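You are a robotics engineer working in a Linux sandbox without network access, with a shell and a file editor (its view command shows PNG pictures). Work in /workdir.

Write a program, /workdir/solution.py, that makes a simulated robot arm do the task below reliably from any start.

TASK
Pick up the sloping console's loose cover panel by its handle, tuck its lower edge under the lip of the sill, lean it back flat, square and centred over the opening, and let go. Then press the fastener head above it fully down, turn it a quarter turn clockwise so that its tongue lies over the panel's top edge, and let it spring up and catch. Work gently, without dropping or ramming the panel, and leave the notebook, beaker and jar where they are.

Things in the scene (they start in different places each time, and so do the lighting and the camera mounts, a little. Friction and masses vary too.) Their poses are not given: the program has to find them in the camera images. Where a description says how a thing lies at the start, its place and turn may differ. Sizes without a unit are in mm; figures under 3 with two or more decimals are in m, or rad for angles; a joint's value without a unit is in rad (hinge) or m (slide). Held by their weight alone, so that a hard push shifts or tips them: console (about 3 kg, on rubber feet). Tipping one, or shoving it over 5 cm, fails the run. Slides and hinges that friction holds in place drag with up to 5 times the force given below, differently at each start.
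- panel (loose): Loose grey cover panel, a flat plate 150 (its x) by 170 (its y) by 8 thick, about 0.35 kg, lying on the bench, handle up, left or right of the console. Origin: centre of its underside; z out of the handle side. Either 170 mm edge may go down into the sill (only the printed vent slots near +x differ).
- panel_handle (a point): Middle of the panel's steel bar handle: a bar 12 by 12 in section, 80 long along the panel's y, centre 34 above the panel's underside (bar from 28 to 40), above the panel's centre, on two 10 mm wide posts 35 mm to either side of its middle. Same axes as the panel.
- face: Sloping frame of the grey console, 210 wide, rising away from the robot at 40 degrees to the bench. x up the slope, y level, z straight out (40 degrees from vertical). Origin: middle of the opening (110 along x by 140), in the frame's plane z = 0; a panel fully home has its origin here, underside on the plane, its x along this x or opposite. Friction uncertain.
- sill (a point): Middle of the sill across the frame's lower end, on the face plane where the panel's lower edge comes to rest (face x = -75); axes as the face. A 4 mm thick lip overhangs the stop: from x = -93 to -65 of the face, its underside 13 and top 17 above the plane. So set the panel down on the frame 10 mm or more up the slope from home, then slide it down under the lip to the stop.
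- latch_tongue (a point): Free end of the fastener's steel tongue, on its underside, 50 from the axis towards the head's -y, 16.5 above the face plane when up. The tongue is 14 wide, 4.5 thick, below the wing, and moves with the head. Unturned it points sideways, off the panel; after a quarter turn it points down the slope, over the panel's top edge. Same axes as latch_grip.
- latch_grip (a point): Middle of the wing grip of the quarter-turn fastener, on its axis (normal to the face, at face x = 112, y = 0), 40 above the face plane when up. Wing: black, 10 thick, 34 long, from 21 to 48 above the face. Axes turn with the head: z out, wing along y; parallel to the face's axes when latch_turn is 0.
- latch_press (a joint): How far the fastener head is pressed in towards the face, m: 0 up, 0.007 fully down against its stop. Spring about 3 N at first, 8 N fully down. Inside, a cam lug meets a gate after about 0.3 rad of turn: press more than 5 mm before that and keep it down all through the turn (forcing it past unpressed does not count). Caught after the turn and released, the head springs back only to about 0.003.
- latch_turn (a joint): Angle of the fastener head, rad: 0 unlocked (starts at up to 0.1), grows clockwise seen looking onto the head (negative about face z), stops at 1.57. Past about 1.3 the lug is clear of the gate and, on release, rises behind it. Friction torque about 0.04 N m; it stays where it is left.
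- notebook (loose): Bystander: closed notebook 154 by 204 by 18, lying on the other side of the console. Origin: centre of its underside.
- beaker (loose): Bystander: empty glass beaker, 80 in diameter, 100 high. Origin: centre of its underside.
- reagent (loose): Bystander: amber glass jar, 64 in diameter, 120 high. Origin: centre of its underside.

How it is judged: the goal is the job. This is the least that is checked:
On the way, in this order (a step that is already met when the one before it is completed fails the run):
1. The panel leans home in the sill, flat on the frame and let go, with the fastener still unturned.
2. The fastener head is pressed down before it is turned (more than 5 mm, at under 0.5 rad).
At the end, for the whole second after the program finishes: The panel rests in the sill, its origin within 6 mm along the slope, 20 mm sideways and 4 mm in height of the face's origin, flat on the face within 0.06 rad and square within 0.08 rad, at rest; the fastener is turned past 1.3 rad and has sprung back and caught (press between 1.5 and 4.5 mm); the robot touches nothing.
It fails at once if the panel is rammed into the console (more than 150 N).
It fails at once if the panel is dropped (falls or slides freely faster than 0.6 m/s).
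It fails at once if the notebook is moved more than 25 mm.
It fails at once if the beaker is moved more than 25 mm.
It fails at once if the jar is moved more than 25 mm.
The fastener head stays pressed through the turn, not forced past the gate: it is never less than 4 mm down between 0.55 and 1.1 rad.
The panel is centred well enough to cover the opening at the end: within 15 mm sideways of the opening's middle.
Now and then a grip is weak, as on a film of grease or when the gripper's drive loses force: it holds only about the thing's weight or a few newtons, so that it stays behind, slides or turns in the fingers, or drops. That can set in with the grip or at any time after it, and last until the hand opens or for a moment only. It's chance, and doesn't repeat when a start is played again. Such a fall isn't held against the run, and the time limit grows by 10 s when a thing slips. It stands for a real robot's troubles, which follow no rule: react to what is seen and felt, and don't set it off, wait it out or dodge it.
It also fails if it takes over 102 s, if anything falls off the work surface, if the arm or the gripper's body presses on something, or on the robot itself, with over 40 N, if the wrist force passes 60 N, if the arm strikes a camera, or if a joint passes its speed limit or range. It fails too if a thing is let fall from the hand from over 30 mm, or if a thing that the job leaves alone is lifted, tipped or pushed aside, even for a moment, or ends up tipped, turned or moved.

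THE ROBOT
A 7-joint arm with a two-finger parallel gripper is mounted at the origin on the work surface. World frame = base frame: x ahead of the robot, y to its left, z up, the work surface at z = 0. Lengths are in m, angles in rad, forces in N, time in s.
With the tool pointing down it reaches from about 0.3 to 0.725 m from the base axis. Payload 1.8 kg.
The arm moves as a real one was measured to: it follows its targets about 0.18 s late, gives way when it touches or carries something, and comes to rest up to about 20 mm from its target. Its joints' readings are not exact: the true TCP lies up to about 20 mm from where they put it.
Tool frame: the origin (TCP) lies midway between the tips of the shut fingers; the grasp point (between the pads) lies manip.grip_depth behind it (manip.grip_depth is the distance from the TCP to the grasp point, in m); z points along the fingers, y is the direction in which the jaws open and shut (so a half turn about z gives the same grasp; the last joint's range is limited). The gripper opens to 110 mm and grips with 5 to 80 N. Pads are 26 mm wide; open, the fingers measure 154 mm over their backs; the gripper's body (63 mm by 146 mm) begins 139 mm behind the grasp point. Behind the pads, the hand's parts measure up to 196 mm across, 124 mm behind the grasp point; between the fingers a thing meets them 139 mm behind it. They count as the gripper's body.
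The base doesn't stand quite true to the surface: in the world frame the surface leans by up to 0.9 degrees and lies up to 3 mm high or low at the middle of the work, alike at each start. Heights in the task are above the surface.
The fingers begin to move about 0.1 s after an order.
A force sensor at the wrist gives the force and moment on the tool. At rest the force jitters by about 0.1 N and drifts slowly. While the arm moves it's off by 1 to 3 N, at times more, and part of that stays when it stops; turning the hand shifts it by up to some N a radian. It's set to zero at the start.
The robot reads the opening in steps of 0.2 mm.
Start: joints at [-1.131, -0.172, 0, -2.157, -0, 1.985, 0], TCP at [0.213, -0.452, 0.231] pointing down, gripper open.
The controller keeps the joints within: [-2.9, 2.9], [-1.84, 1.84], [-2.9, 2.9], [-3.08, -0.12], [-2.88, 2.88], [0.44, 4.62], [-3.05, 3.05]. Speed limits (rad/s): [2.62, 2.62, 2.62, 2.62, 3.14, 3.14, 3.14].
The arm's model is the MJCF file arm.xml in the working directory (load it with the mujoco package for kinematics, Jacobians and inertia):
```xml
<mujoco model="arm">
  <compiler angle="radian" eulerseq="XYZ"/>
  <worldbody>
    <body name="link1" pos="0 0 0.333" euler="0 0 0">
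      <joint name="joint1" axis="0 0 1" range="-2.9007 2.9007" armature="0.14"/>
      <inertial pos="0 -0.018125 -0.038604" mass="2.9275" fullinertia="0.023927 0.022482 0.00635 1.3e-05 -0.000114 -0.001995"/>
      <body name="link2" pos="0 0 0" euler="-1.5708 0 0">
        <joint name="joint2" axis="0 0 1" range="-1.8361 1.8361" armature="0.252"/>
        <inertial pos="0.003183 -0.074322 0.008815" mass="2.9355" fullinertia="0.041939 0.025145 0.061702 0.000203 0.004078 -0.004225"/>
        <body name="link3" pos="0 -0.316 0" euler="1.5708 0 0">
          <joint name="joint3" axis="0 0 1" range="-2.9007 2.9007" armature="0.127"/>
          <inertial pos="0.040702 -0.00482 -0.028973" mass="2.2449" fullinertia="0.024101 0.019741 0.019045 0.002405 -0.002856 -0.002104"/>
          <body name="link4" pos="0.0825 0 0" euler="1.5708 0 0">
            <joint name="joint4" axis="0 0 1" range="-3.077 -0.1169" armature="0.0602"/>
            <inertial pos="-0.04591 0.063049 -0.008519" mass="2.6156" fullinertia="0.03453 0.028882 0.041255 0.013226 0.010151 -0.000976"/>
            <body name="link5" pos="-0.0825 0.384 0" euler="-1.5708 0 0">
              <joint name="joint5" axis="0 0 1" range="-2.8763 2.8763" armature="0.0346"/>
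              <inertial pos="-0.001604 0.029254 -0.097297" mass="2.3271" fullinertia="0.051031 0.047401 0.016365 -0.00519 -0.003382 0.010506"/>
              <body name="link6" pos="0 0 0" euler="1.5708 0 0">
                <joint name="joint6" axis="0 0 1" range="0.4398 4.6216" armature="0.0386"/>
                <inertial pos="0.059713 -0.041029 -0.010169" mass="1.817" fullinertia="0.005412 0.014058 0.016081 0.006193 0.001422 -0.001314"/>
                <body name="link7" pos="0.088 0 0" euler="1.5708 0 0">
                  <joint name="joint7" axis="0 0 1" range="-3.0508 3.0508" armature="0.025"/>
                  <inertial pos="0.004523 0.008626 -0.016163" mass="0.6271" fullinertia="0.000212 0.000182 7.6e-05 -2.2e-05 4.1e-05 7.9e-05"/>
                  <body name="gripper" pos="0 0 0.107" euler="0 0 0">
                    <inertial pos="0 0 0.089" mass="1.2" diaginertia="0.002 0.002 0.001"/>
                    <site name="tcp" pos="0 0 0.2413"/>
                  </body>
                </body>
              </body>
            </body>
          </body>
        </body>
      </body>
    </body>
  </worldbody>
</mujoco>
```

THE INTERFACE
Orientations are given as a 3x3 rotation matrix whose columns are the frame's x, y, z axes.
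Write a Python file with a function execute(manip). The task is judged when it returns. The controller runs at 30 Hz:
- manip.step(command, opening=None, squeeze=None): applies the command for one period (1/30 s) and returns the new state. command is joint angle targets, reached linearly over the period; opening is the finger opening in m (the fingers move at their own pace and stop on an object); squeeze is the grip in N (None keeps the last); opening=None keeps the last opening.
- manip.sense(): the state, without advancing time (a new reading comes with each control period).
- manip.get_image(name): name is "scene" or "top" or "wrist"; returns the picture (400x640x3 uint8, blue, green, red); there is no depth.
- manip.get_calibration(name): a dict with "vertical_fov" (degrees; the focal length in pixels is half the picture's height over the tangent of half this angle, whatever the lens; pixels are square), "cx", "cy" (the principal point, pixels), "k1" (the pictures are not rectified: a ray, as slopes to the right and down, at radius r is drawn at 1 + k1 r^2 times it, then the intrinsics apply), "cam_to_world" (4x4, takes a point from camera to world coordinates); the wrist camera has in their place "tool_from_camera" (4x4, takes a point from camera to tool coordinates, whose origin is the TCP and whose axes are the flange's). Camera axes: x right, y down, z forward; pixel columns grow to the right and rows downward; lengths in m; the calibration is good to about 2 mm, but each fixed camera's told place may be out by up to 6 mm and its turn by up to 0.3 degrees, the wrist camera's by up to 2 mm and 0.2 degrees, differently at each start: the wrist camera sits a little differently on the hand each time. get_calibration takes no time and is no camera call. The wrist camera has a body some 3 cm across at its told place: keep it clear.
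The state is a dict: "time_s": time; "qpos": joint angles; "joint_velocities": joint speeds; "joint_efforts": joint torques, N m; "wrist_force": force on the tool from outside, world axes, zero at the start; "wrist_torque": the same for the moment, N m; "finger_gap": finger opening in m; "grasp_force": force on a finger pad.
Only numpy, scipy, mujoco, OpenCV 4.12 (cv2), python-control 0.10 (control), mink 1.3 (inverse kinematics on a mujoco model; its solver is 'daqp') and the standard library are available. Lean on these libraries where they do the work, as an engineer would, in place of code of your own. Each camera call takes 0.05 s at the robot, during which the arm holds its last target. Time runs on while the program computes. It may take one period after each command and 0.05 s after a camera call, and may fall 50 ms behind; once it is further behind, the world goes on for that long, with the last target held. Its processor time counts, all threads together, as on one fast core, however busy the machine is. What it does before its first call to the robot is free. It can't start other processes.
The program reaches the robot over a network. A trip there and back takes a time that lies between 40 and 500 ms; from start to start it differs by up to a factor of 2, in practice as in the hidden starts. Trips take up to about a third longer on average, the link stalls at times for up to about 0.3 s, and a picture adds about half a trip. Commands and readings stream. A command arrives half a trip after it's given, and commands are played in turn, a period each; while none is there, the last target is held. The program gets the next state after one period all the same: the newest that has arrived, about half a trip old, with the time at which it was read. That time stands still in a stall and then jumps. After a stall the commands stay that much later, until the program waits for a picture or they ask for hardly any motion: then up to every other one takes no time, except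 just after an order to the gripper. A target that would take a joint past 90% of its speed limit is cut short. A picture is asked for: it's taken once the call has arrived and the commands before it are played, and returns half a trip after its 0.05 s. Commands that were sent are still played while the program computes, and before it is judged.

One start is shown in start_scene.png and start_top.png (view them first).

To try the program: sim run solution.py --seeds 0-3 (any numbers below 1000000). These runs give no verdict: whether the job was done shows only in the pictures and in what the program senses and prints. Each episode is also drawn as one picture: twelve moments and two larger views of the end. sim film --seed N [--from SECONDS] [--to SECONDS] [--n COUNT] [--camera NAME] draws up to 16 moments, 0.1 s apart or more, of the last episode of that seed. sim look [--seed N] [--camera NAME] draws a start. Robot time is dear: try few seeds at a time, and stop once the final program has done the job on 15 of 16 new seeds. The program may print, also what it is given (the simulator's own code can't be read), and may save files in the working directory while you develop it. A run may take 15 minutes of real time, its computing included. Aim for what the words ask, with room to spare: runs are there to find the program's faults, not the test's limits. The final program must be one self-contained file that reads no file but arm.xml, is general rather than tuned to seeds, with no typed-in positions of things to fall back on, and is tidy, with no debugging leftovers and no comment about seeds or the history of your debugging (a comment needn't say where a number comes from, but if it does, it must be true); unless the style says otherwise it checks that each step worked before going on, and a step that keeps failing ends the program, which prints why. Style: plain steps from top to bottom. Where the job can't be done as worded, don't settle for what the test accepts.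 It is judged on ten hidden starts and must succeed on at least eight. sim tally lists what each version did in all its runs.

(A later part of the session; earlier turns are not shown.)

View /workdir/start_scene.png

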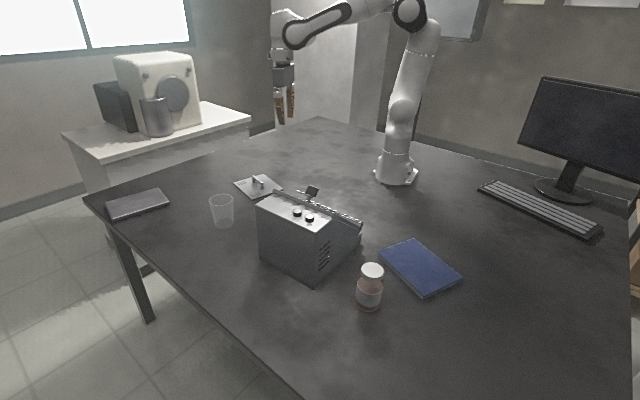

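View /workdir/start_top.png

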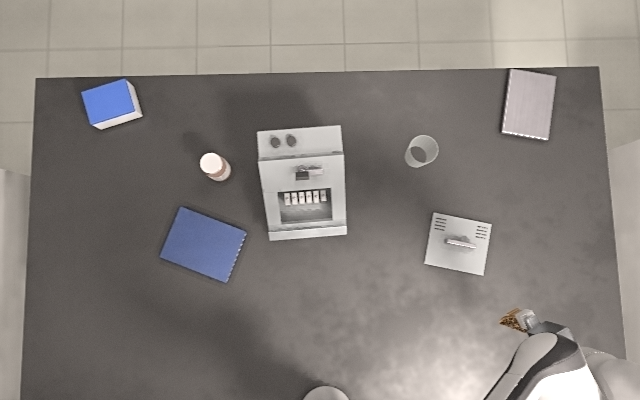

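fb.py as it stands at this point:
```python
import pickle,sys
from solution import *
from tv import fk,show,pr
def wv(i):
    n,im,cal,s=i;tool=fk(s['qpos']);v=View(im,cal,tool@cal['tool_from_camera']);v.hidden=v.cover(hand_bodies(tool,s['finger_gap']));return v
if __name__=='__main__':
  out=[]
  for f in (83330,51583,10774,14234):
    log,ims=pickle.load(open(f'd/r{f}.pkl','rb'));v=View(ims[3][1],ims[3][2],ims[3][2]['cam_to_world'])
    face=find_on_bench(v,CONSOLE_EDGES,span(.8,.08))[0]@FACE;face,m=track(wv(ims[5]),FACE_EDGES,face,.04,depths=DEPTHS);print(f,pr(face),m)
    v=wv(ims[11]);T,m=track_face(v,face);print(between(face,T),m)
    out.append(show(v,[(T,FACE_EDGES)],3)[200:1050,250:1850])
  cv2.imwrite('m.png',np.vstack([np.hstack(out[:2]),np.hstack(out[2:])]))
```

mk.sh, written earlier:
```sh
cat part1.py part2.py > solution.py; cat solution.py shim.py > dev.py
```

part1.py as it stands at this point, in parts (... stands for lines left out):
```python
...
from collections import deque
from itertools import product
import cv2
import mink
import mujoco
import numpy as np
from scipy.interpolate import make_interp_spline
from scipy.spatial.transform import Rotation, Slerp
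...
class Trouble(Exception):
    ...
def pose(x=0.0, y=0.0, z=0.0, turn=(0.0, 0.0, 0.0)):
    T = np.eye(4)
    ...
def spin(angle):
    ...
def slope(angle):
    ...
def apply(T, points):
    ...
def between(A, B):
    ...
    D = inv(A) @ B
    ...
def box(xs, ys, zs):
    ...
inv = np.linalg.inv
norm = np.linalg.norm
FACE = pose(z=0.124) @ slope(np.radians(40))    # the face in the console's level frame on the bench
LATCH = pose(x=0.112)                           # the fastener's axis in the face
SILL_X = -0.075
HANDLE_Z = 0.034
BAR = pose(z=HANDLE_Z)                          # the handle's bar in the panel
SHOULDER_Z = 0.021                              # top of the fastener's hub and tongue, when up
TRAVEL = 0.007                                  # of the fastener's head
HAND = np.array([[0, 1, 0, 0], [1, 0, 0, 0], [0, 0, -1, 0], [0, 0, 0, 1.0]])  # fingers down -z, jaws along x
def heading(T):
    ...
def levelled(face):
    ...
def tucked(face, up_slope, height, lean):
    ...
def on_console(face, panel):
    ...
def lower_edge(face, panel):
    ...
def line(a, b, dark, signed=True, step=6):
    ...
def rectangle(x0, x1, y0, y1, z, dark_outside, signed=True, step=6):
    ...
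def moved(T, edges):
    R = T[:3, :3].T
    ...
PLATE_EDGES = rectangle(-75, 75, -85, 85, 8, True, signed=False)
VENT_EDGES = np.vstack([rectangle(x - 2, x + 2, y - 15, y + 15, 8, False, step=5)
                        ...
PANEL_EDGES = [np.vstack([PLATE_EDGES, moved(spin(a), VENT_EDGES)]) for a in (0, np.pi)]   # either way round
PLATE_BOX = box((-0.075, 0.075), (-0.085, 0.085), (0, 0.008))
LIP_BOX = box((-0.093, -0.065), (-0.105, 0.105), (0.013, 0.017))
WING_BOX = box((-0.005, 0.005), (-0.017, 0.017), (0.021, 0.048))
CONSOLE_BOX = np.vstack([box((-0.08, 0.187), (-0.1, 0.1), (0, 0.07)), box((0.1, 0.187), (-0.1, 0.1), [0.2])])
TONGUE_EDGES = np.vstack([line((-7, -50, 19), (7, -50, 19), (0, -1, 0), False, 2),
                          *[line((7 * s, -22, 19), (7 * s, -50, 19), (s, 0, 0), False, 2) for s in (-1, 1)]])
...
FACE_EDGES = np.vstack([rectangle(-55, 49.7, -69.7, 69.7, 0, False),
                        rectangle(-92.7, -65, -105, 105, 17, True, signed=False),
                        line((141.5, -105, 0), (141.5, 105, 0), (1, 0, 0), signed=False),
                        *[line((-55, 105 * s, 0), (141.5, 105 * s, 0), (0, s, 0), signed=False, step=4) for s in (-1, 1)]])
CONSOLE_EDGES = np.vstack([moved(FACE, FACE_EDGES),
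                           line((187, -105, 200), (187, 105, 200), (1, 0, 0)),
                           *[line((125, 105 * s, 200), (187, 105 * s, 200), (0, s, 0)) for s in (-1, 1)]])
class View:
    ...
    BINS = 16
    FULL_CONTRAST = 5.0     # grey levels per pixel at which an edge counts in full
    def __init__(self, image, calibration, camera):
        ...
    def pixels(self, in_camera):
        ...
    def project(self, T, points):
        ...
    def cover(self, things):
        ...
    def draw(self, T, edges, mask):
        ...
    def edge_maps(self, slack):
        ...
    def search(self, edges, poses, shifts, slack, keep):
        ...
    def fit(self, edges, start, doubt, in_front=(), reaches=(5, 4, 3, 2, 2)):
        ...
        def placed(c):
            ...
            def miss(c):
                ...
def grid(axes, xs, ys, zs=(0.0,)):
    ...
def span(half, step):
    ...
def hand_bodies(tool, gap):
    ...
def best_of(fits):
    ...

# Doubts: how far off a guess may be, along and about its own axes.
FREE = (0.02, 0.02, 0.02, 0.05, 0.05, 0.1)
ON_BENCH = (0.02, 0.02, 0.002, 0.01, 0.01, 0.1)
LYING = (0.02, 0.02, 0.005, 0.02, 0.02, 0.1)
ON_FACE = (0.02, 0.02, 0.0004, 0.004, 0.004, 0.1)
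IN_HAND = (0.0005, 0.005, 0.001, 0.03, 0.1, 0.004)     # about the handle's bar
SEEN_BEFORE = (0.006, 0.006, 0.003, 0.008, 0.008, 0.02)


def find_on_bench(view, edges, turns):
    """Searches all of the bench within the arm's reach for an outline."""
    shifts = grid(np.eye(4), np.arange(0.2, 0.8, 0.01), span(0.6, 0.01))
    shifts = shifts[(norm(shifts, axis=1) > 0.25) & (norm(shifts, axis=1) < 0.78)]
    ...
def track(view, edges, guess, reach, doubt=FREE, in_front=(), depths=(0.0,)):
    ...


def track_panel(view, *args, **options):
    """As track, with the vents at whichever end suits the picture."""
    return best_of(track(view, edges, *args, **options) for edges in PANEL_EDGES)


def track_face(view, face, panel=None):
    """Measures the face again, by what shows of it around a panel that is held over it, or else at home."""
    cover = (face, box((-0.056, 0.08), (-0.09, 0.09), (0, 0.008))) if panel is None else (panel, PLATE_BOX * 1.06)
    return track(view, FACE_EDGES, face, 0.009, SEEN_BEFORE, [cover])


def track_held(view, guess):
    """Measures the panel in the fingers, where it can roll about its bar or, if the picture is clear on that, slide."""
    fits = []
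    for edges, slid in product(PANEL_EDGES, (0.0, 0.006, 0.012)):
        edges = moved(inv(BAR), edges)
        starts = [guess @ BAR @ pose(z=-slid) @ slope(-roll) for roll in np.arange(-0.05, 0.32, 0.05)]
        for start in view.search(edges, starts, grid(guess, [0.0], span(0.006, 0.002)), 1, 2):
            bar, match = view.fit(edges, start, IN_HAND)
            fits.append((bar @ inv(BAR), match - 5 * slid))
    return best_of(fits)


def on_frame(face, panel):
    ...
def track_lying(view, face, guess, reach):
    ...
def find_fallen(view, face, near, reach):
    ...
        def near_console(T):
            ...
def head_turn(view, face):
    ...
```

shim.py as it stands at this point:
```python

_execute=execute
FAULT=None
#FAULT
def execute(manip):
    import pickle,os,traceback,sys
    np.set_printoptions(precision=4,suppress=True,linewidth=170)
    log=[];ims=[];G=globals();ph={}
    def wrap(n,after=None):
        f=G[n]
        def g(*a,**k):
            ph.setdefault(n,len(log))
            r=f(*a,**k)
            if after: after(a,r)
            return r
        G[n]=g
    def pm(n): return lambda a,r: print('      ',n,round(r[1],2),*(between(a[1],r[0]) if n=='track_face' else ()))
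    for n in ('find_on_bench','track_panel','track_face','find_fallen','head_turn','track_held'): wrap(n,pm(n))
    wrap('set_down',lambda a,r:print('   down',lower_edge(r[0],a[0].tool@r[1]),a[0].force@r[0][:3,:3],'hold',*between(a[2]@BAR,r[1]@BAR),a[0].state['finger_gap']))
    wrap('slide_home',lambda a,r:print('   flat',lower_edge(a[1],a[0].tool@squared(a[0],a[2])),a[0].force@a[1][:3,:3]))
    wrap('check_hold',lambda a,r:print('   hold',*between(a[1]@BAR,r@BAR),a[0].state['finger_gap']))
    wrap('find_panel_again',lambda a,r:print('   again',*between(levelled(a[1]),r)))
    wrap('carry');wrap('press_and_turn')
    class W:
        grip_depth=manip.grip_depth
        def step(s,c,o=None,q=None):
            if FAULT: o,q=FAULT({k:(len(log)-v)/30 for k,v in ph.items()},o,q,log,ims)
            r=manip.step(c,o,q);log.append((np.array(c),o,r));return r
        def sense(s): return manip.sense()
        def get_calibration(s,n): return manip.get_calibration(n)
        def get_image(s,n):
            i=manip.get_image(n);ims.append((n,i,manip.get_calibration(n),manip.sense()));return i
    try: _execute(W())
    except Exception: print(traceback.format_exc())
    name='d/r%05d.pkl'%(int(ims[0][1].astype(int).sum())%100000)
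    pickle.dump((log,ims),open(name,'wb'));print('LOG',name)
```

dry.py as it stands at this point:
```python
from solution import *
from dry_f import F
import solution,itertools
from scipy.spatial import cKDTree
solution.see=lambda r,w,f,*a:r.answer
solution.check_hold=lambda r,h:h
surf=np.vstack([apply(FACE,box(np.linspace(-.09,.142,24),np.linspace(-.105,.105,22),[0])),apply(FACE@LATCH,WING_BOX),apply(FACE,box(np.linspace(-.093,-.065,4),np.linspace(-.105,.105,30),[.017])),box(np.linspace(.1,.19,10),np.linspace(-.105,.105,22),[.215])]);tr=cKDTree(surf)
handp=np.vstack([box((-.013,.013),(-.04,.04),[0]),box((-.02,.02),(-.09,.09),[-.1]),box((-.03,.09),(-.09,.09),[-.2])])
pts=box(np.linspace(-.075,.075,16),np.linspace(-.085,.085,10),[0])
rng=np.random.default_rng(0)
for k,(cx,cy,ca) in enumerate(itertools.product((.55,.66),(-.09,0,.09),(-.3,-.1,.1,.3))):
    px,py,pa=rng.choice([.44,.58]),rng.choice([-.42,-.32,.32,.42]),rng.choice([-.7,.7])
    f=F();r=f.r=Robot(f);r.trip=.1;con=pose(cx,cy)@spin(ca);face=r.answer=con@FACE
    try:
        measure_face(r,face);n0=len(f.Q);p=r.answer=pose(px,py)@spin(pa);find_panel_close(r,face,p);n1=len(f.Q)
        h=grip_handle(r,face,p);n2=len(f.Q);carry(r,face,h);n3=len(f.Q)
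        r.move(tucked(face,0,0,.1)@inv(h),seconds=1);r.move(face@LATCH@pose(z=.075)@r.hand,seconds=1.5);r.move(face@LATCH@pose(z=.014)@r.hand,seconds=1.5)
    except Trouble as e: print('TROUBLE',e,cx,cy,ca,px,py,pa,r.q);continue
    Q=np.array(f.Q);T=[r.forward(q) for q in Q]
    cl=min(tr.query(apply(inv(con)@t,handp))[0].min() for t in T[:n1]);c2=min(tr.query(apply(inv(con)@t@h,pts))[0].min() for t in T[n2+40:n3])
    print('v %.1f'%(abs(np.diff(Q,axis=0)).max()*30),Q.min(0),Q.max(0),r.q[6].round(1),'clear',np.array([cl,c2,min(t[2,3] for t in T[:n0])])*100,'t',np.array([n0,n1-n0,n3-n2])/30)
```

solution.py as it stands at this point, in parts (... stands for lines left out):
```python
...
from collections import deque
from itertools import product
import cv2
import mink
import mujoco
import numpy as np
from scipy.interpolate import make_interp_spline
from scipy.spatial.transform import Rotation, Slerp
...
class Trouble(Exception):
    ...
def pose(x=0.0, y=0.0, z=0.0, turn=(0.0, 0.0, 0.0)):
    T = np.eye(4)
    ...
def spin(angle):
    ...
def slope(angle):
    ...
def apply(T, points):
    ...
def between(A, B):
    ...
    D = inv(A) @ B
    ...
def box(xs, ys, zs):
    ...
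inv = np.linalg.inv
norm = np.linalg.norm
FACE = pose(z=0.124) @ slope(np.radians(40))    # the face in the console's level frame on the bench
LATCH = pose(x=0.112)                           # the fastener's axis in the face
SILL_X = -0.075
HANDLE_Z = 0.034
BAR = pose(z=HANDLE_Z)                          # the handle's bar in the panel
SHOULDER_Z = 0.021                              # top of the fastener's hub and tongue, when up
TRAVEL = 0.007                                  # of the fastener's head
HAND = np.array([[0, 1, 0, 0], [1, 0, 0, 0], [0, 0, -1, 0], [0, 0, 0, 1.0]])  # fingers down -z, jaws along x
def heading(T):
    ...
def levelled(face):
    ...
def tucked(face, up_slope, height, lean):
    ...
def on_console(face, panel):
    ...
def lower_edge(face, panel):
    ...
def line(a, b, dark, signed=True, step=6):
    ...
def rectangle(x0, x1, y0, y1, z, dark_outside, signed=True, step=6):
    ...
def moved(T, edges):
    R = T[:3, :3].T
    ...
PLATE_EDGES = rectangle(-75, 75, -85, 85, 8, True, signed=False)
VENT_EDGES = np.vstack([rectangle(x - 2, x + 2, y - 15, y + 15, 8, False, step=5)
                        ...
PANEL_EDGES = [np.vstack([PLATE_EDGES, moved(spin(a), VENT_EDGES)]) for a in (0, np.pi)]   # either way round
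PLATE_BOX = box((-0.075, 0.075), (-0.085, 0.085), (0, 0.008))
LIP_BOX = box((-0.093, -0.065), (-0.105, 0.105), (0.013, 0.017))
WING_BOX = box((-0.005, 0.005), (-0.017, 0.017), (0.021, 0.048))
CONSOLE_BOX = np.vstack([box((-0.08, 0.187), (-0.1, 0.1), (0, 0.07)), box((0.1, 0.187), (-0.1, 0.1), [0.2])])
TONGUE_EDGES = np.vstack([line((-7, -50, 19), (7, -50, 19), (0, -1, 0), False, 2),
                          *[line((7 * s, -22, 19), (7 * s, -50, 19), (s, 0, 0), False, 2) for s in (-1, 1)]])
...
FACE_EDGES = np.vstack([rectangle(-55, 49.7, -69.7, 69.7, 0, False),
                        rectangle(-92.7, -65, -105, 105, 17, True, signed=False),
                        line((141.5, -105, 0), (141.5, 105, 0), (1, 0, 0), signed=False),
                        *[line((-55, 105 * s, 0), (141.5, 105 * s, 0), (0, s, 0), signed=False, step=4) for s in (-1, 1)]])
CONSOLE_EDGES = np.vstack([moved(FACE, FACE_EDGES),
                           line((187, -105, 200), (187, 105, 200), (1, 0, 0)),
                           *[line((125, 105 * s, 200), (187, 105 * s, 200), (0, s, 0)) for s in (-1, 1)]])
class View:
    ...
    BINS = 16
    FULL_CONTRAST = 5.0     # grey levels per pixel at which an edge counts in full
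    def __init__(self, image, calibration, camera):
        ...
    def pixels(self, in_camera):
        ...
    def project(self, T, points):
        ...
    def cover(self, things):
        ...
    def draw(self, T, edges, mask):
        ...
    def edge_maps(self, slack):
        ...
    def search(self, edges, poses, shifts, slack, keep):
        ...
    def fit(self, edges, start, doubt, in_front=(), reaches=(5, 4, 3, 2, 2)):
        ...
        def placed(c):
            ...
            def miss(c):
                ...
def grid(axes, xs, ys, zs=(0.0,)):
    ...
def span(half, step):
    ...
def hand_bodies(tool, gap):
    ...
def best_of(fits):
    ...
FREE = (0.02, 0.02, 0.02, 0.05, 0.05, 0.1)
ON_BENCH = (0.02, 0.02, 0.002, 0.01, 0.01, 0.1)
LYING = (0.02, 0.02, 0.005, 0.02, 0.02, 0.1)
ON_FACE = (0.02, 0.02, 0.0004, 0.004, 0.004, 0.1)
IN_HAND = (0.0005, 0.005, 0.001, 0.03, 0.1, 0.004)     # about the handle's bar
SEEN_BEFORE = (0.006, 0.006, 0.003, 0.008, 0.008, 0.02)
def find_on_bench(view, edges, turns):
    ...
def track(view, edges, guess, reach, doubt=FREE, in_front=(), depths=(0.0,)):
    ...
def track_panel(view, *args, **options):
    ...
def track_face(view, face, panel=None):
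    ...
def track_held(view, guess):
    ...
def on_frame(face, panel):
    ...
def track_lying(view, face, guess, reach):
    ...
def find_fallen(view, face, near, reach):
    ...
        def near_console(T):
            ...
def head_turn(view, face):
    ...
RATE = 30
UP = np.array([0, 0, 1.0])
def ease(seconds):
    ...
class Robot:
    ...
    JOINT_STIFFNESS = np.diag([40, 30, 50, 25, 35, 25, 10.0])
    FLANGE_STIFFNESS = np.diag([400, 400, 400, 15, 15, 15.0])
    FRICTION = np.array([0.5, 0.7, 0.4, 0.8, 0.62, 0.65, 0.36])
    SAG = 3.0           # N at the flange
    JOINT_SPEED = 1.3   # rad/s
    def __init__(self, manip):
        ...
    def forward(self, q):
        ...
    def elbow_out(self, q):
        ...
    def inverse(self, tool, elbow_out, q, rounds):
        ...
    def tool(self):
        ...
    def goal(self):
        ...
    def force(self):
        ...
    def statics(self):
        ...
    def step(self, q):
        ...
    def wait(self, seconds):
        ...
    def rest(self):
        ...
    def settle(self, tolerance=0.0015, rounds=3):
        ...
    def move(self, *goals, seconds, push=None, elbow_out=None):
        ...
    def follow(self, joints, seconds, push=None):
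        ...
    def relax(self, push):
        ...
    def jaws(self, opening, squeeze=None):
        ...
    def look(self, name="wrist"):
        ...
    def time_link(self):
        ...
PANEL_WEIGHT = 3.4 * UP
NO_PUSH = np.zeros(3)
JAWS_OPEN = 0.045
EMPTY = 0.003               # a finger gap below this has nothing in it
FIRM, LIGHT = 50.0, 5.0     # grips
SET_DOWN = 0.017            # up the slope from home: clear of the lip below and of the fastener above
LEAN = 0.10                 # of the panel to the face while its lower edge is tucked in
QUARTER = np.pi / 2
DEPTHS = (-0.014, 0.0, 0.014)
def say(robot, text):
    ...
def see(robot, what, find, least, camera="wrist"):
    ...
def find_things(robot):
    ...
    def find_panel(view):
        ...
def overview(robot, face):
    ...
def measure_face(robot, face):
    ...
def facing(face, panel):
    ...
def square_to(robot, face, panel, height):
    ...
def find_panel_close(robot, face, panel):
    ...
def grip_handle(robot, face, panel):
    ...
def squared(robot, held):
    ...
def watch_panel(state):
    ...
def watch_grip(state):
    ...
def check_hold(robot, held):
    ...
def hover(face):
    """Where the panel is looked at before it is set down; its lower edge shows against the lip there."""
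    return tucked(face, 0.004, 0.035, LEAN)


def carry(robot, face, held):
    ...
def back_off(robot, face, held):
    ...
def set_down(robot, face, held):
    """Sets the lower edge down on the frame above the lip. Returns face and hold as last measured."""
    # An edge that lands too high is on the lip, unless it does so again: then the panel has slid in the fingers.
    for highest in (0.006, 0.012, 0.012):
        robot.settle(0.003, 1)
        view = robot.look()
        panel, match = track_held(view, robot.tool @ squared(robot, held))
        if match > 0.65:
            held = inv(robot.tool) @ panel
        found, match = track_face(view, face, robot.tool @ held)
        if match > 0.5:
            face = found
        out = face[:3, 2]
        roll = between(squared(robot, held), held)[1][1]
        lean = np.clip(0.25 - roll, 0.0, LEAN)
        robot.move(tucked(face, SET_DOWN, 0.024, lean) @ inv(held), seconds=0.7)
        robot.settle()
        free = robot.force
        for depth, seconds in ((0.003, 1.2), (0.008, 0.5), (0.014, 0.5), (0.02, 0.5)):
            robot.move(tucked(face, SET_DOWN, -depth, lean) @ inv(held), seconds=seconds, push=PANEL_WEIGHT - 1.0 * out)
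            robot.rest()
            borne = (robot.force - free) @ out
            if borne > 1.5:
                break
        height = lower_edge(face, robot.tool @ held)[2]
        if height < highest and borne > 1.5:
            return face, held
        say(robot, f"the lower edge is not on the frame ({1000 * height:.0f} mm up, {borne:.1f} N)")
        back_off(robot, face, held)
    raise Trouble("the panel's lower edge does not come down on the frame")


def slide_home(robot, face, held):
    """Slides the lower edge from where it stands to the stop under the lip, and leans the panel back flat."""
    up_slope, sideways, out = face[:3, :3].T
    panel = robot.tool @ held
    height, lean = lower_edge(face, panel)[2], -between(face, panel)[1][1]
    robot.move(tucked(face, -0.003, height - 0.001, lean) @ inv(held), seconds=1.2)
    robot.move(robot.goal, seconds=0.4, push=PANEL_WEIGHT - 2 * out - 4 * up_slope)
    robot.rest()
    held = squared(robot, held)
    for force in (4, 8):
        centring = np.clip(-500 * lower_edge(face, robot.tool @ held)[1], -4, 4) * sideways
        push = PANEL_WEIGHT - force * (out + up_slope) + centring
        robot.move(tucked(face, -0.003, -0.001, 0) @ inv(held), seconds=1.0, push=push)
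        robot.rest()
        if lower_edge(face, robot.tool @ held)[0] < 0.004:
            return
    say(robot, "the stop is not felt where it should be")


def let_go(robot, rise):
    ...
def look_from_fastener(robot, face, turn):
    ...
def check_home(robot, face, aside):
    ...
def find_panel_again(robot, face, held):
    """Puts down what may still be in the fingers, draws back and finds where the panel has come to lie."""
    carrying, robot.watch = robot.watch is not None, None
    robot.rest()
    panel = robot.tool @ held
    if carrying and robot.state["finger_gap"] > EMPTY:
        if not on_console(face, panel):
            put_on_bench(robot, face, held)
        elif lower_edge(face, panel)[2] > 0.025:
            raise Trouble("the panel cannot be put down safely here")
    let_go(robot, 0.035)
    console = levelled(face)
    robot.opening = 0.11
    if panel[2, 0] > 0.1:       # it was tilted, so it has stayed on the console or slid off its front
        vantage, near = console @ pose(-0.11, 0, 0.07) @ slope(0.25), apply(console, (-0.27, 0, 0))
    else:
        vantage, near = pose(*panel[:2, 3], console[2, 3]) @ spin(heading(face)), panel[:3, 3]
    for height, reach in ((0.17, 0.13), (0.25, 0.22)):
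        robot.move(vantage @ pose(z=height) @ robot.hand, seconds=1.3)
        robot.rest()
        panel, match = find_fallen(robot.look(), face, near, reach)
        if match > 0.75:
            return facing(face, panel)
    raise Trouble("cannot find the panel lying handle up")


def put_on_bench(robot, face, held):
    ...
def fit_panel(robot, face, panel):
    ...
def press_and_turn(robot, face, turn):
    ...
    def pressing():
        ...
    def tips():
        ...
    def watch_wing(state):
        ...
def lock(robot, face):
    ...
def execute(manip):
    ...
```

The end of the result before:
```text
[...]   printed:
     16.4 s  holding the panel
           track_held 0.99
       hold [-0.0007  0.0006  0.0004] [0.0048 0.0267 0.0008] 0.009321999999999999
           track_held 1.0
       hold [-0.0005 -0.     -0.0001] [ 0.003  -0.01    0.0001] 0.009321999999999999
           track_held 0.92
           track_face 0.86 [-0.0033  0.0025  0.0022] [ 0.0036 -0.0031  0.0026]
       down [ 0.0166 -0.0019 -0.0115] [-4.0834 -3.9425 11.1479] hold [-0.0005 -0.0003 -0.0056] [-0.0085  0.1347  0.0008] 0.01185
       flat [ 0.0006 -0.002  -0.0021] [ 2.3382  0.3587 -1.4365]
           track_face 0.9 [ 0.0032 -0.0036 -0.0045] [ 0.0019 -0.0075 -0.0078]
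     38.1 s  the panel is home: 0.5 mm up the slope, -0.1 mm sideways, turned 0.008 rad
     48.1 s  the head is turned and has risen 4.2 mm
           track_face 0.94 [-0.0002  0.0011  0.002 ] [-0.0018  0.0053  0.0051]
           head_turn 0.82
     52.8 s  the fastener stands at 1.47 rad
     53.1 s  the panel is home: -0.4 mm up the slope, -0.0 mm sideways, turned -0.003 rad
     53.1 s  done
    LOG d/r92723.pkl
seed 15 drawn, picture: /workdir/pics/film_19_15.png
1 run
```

```bash
cd /workdir; cat > ff.py <<'E'
from fb import *
log,ims=pickle.load(open('d/r42579.pkl','rb'));v=View(ims[3][1],ims[3][2],ims[3][2]['cam_to_world'])
face=find_on_bench(v,CONSOLE_EDGES,span(.8,.08))[0]@FACE;face,m=track(wv(ims[5]),FACE_EDGES,face,.04,depths=DEPTHS);out=[]
for k in (-2,-1):
    v=wv(ims[k]);T,m=find_fallen(v,face,apply(levelled(face),(-.27,0,0)),.13);print(k,m,between(levelled(face),T));out.append(show(v,[(T,PANEL_EDGES[0]),(face,FACE_EDGES)]))
log,ims=pickle.load(open('d/r38625.pkl','rb'));v=View(ims[3][1],ims[3][2],ims[3][2]['cam_to_world'])
face=find_on_bench(v,CONSOLE_EDGES,span(.8,.08))[0]@FACE;face,m=track(wv(ims[5]),FACE_EDGES,face,.04,depths=DEPTHS);print(m)
v=wv(ims[5]);out.append(show(v,[(face,FACE_EDGES)]))
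v=wv(ims[10]);tool=fk(ims[10][3]['qpos']);H=HAND if ims[10][3]['qpos'][2]>0 else spin(np.pi)@HAND;P,m=track_held(v,tool@inv(pose(z=.016)@H));T,m=track_face(v,face,P);print(between(face,T),m);out.append(show(v,[(T,FACE_EDGES)]))
cv2.imwrite('m.png',np.vstack([np.hstack(out[:2]),np.hstack(out[2:])]))
E
python3 ff.py; sim film --seed 14 --from 21 --to 23 --n 8
```

View /workdir/m.png

```text
-2 0.7389671167435199 (array([-0.0198,  0.0099,  0.1074]), array([-0.0245, -0.6921, -0.0025]))
-1 0.6692228674849414 (array([-0.021 , -0.0289,  0.1076]), array([-0.0223, -0.6924, -0.0058]))
0.9640659743248916
(array([-0.0032,  0.0022,  0.0063]), array([ 0.0031, -0.0064,  0.0021])) 0.9317377345985789
picture: /workdir/pics/part_1_14.png
```

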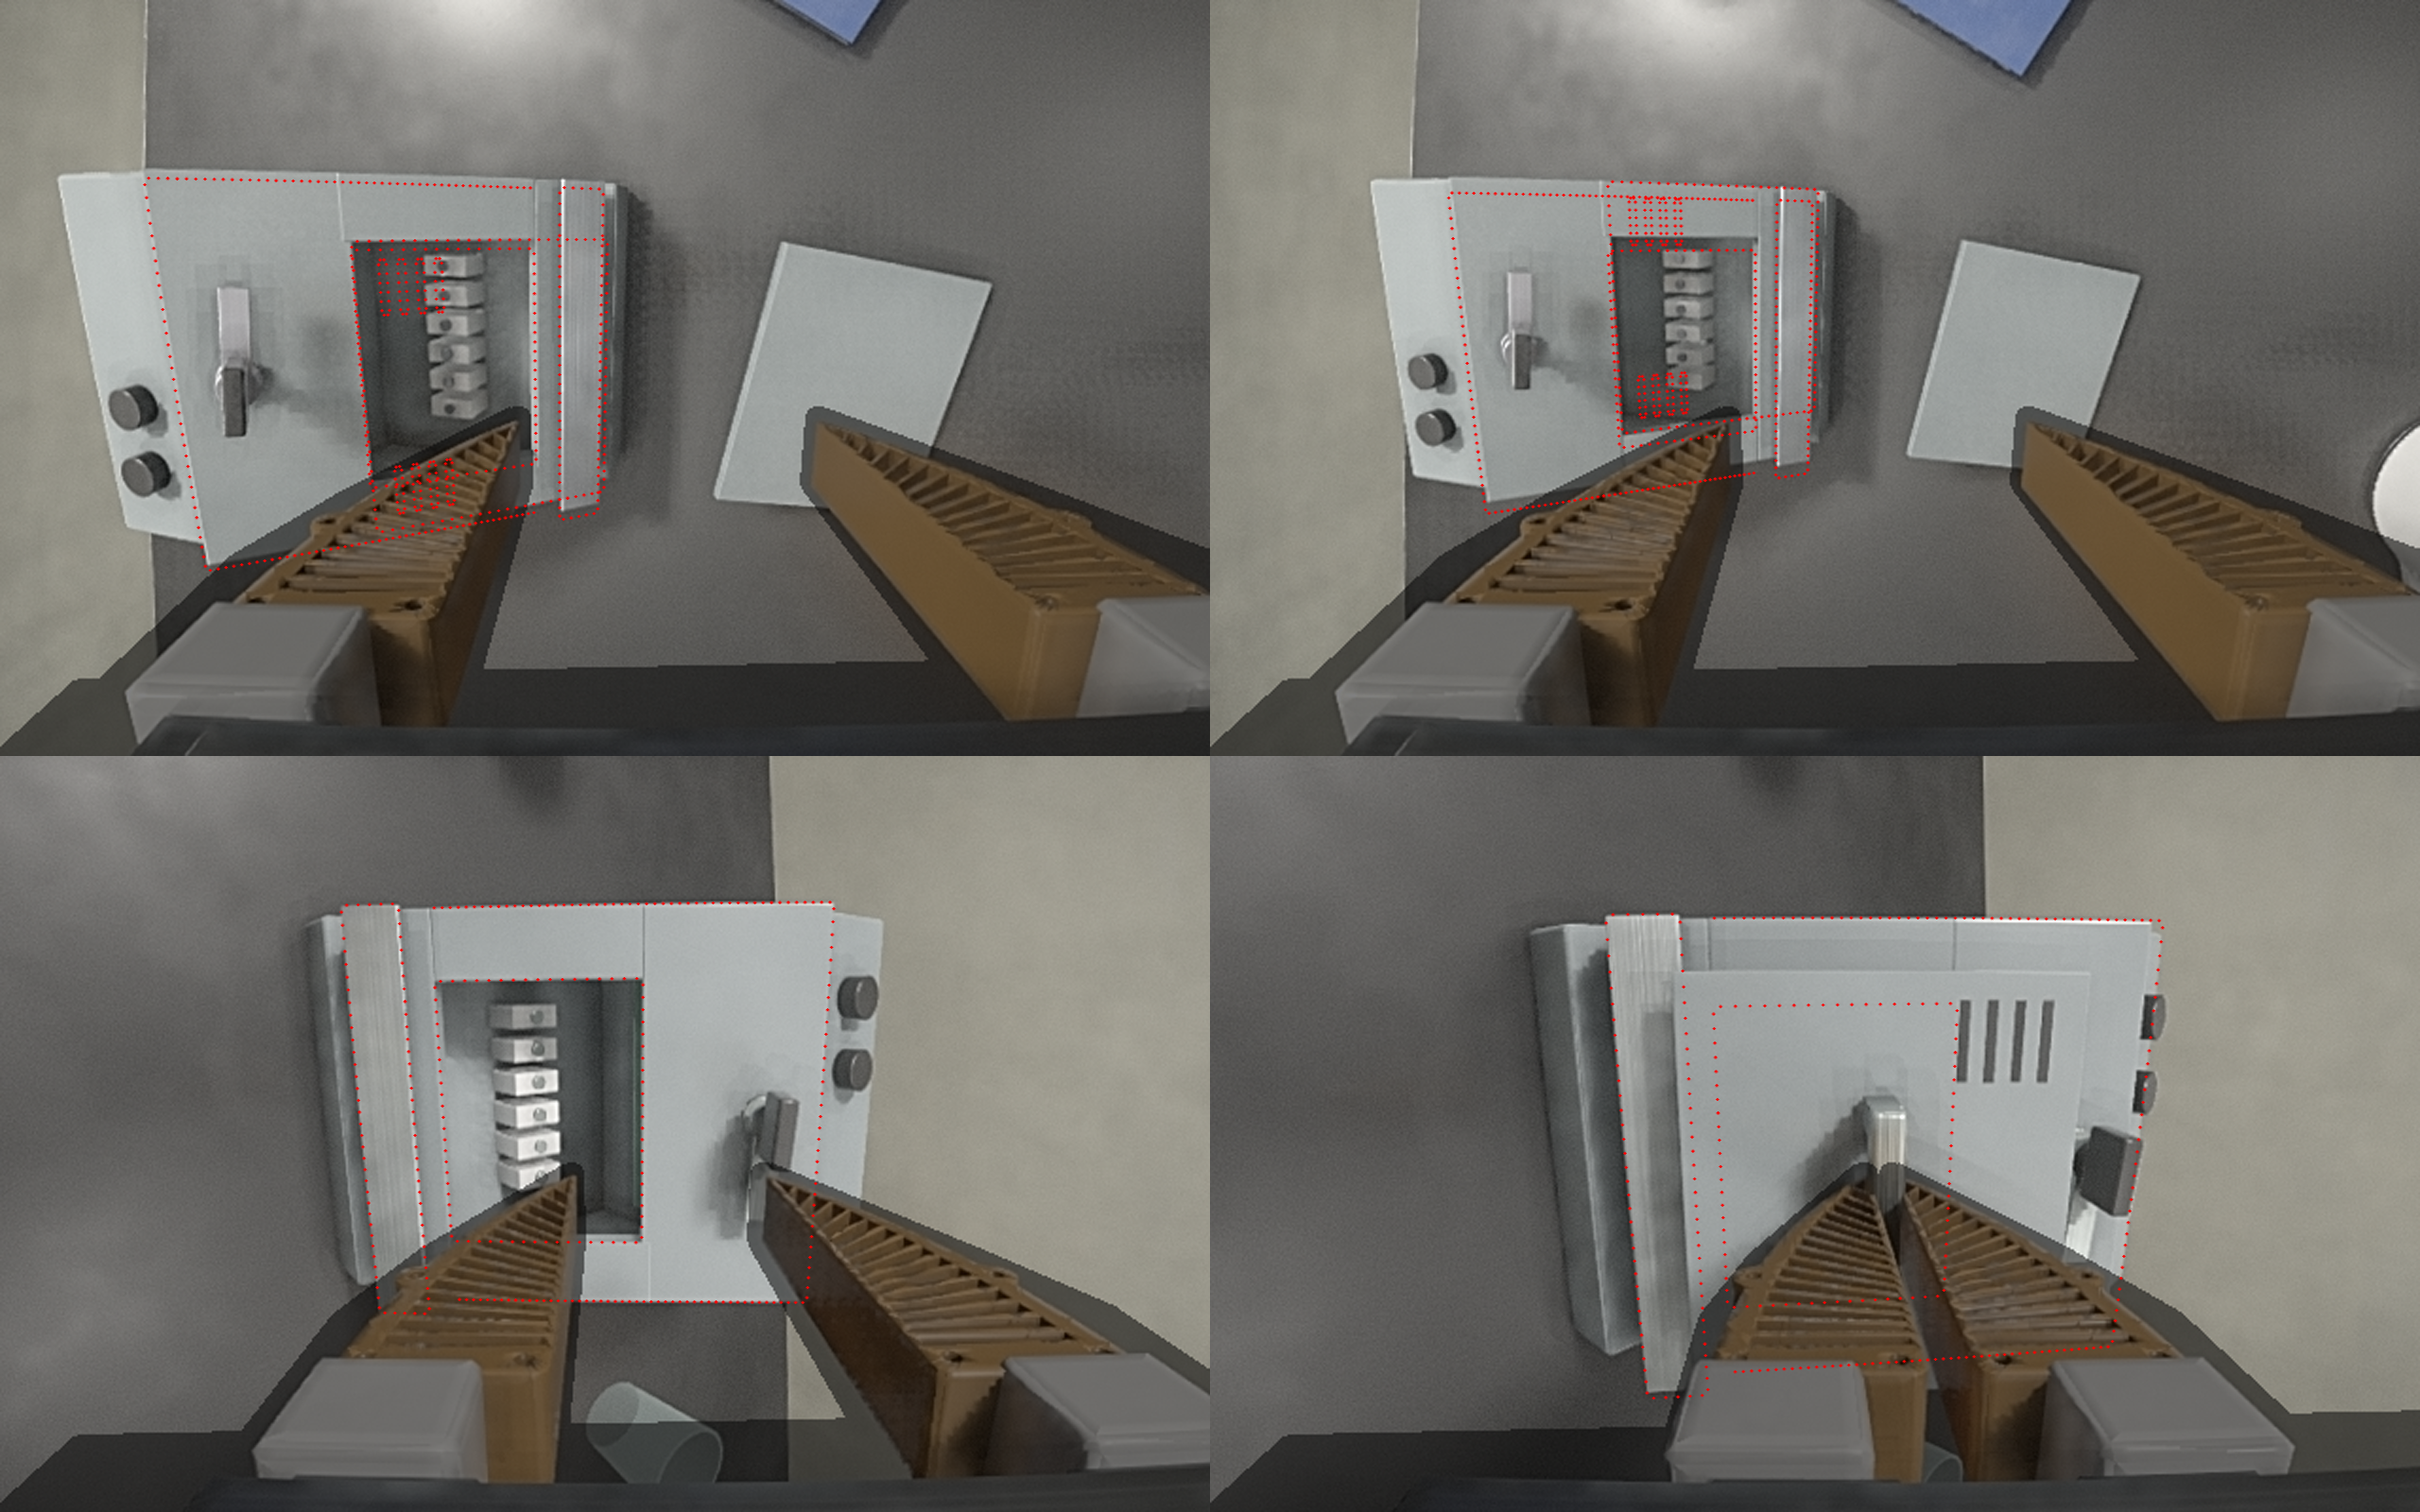

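```bash
cd /workdir; python3 - <<'E'
def rep(a,b):
    global s
    assert a in s,a
    s=s.replace(a,b)
def sub(a,b,new):
    global s
    i=s.index(a);j=s.index(b,i) if b else len(s);s=s[:i]+new+s[j:]
s=open('part1.py').read()
sub("def track_face(","def track_held",'''def track_face(view, face):
    """Measures the face again, by what shows of it around the panel at home."""
    return track(view, FACE_EDGES, face, 0.009, SEEN_BEFORE, [(face, box((-0.056, 0.08), (-0.09, 0.09), (0, 0.008)))])


def track_sill(view, face, panel):
    """Measures the face by lip and sides past a panel held over it; from there its top edge merges with the console's."""
    return track(view, FACE_EDGES[FACE_EDGES[:, 0] < 0.14], face, 0.009, SAME_PLANE, [(panel, PLATE_BOX * 1.03)])


''')
rep("SEEN_BEFORE = ","SAME_PLANE = (0.006, 0.006, 0.0007, 0.004, 0.004, 0.02)\nSEEN_BEFORE = ")
open('part1.py','w').write(s)
s=open('part2.py').read()
rep("track_face(view, face, robot.tool @ held)","track_sill(view, face, robot.tool @ held)")
rep('''    """Where the panel is looked at before it is set down; its lower edge shows against the lip there."""
    return tucked(face, 0.004, 0.035, LEAN)''','''    """Where the panel is looked at before it is set down."""
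    return tucked(face, 0.012, 0.03, LEAN)''')
rep("robot.move(tucked(face, -0.003, -0.001, 0) @ inv(held), seconds=1.0, push=push)","robot.move(tucked(face, -0.003, np.clip(height, -0.005, -0.001), 0) @ inv(held), seconds=1.0, push=push)")
rep("match > 0.75","match > 0.8")
open('part2.py','w').write(s)
s=open('shim.py').read()
rep("if n=='track_face'","if n in('track_face','track_sill')");rep("'track_face','find_f","'track_face','track_sill','find_f")
open('shim.py','w').write(s)
E
sh mk.sh; cat > ts.py <<'E'
from fb import *
import glob
for f in glob.glob('d/r*.pkl'):
    log,ims=pickle.load(open(f,'rb'))
    if ims[4][0]!='top': continue
    v=View(ims[3][1],ims[3][2],ims[3][2]['cam_to_world'])
    face=find_on_bench(v,CONSOLE_EDGES,span(.8,.08))[0]@FACE;face,m0=track(wv(ims[5]),FACE_EDGES,face,.04,depths=DEPTHS)
    for i in ims:
        tool=fk(i[3]['qpos'])
        if i[0]!='wrist' or not .003<i[3]['finger_gap']<.014 or np.arccos(-tool[2,2])<.5: continue
        v=wv(i);H=HAND if i[3]['qpos'][2]>0 else spin(np.pi)@HAND;P,m=track_held(v,tool@inv(pose(z=.016)@H));T,m=track_sill(v,face,P);a,b=between(face,T);print(f,round(m0,2),round(m,2),(a*1000).round(1),b.round(3),'edge',(lower_edge(T,P)*1000).round(1))
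E
python3 ts.py; sed -i 's/tr=cKDTree(surf)/tr=cKDTree(surf);solution.track_lying=None/' dry.py; python3 dry.py | grep -o "TROUBLE.*\|clear.*" | head -30
```

```text
d/r65309.pkl 0.82 0.88 [-3.7  1.7  0.1] [0.    0.001 0.005] edge [15.2 -0.  41.3]
d/r65309.pkl 0.82 0.85 [-3.4  1.7  0. ] [0.001 0.    0.005] edge [18.5 -1.6 35.4]
d/r92723.pkl 0.85 0.96 [-3.7  2.7  0. ] [-0.001 -0.     0.004] edge [ 2.3 -2.1 39.8]
d/r14234.pkl 0.92 1.0 [-2.5  1.5  0.1] [-0.001 -0.     0.002] edge [16.8 -1.6 32.9]
d/r38625.pkl 0.96 0.99 [-4.5  2.8  0.4] [0.    0.001 0.003] edge [ 9.1 -2.  33.7]
d/r65101.pkl 0.94 0.83 [-4.6  1.8  0.1] [0.    0.    0.005] edge [11.9 -1.1 52.1]
d/r65101.pkl 0.94 0.87 [-4.9  1.5  0.1] [-0.     0.     0.005] edge [18.4  1.  50.7]
d/r65101.pkl 0.94 0.97 [-2.9  2.2 -0.1] [-0.001 -0.001  0.006] edge [15.7  0.9 57.2]
d/r50151.pkl 0.99 1.0 [-2.2  2.5 -0.5] [-0.002  0.002  0.   ] edge [15.8 -1.7 36.3]
d/r50151.pkl 0.99 1.0 [-2.4  2.6 -0.5] [-0.002  0.002  0.   ] edge [13.5 -1.6 39.9]
d/r50151.pkl 0.99 1.0 [-2.4  2.4 -0.5] [-0.002  0.002  0.   ] edge [12.2 -0.1 48.6]
d/r51583.pkl 0.89 0.9 [-3.7  1.3 -0.1] [ 0.    -0.     0.003] edge [16.4 -0.8 34.4]
d/r57631.pkl 0.96 0.98 [-4.3  2.8  0.2] [0.001 0.001 0.002] edge [ 6.9 -1.8 32.7]
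d/r10774.pkl 0.88 0.99 [-5.2  1.8  0.7] [-0.     0.002  0.004] edge [20.3 -1.1 33.8]
d/r96333.pkl 0.96 0.97 [-3.2  3.9 -0.8] [-0.002  0.003 -0.001] edge [ 5.8 -3.2 35.5]
d/r79524.pkl 0.87 0.99 [-5.2  3.1 -0.2] [-0.    -0.001  0.006] edge [11.7 -2.7 34.3]
d/r83330.pkl 0.93 0.89 [-4.5  1.8  0.4] [-0.     0.001  0.003] edge [14.2 -1.  36.3]
d/r43672.pkl 1.0 0.93 [-5.3  2.8  0.3] [-0.001  0.001  0.005] edge [10.6 -2.7 35. ]
clear [ 4.68  1.32 21.61] t [6.07 2.93 6.4 ]
clear [ 4.53  1.32 21.61] t [5.1  2.93 5.43]
clear [ 5.25  1.32 21.61] t [5.07 2.93 5.9 ]
clear [ 4.35  1.32 21.61] t [5.   2.93 6.47]
clear [ 4.74  1.32 21.61] t [6.2  2.93 5.9 ]
clear [ 4.28  1.32 21.61] t [6.13 2.93 5.93]
clear [ 4.71  1.32 21.61] t [5.23 3.2  6.5 ]
clear [ 3.51  1.32 21.61] t [5.13 3.03 6.33]
clear [ 4.77  1.32 21.61] t [6.3  2.93 5.7 ]
clear [ 5.08  1.32 21.61] t [6.23 2.93 5.9 ]
clear [ 5.11  1.32 21.61] t [6.17 2.93 7.07]
clear [ 5.33  1.32 21.61] t [5.3  3.3  6.97]
clear [ 5.2   1.32 21.61] t [5.9  2.93 5.7 ]
clear [ 5.34  1.32 21.61] t [4.97 2.93 5.5 ]
clear [ 5.34  1.32 21.61] t [4.97 2.93 5.83]
clear [ 4.85  1.32 21.61] t [4.97 2.93 6.5 ]
clear [ 5.14  1.32 21.61] t [6.   2.93 5.43]
clear [ 5.3   1.32 21.61] t [5.93 2.93 6.03]
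clear [ 5.14  1.32 21.61] t [4.97 3.07 6.57]
clear [ 4.85  1.32 21.61] t [4.97 2.93 6.53]
clear [ 5.11  1.32 21.61] t [6.13 2.93 5.17]
clear [ 5.29  1.32 21.61] t [6.07 2.93 5.83]
clear [ 4.84  1.32 21.61] t [6.   2.93 5.43]
clear [ 5.34  1.32 21.61] t [5.07 2.93 6.2 ]
```

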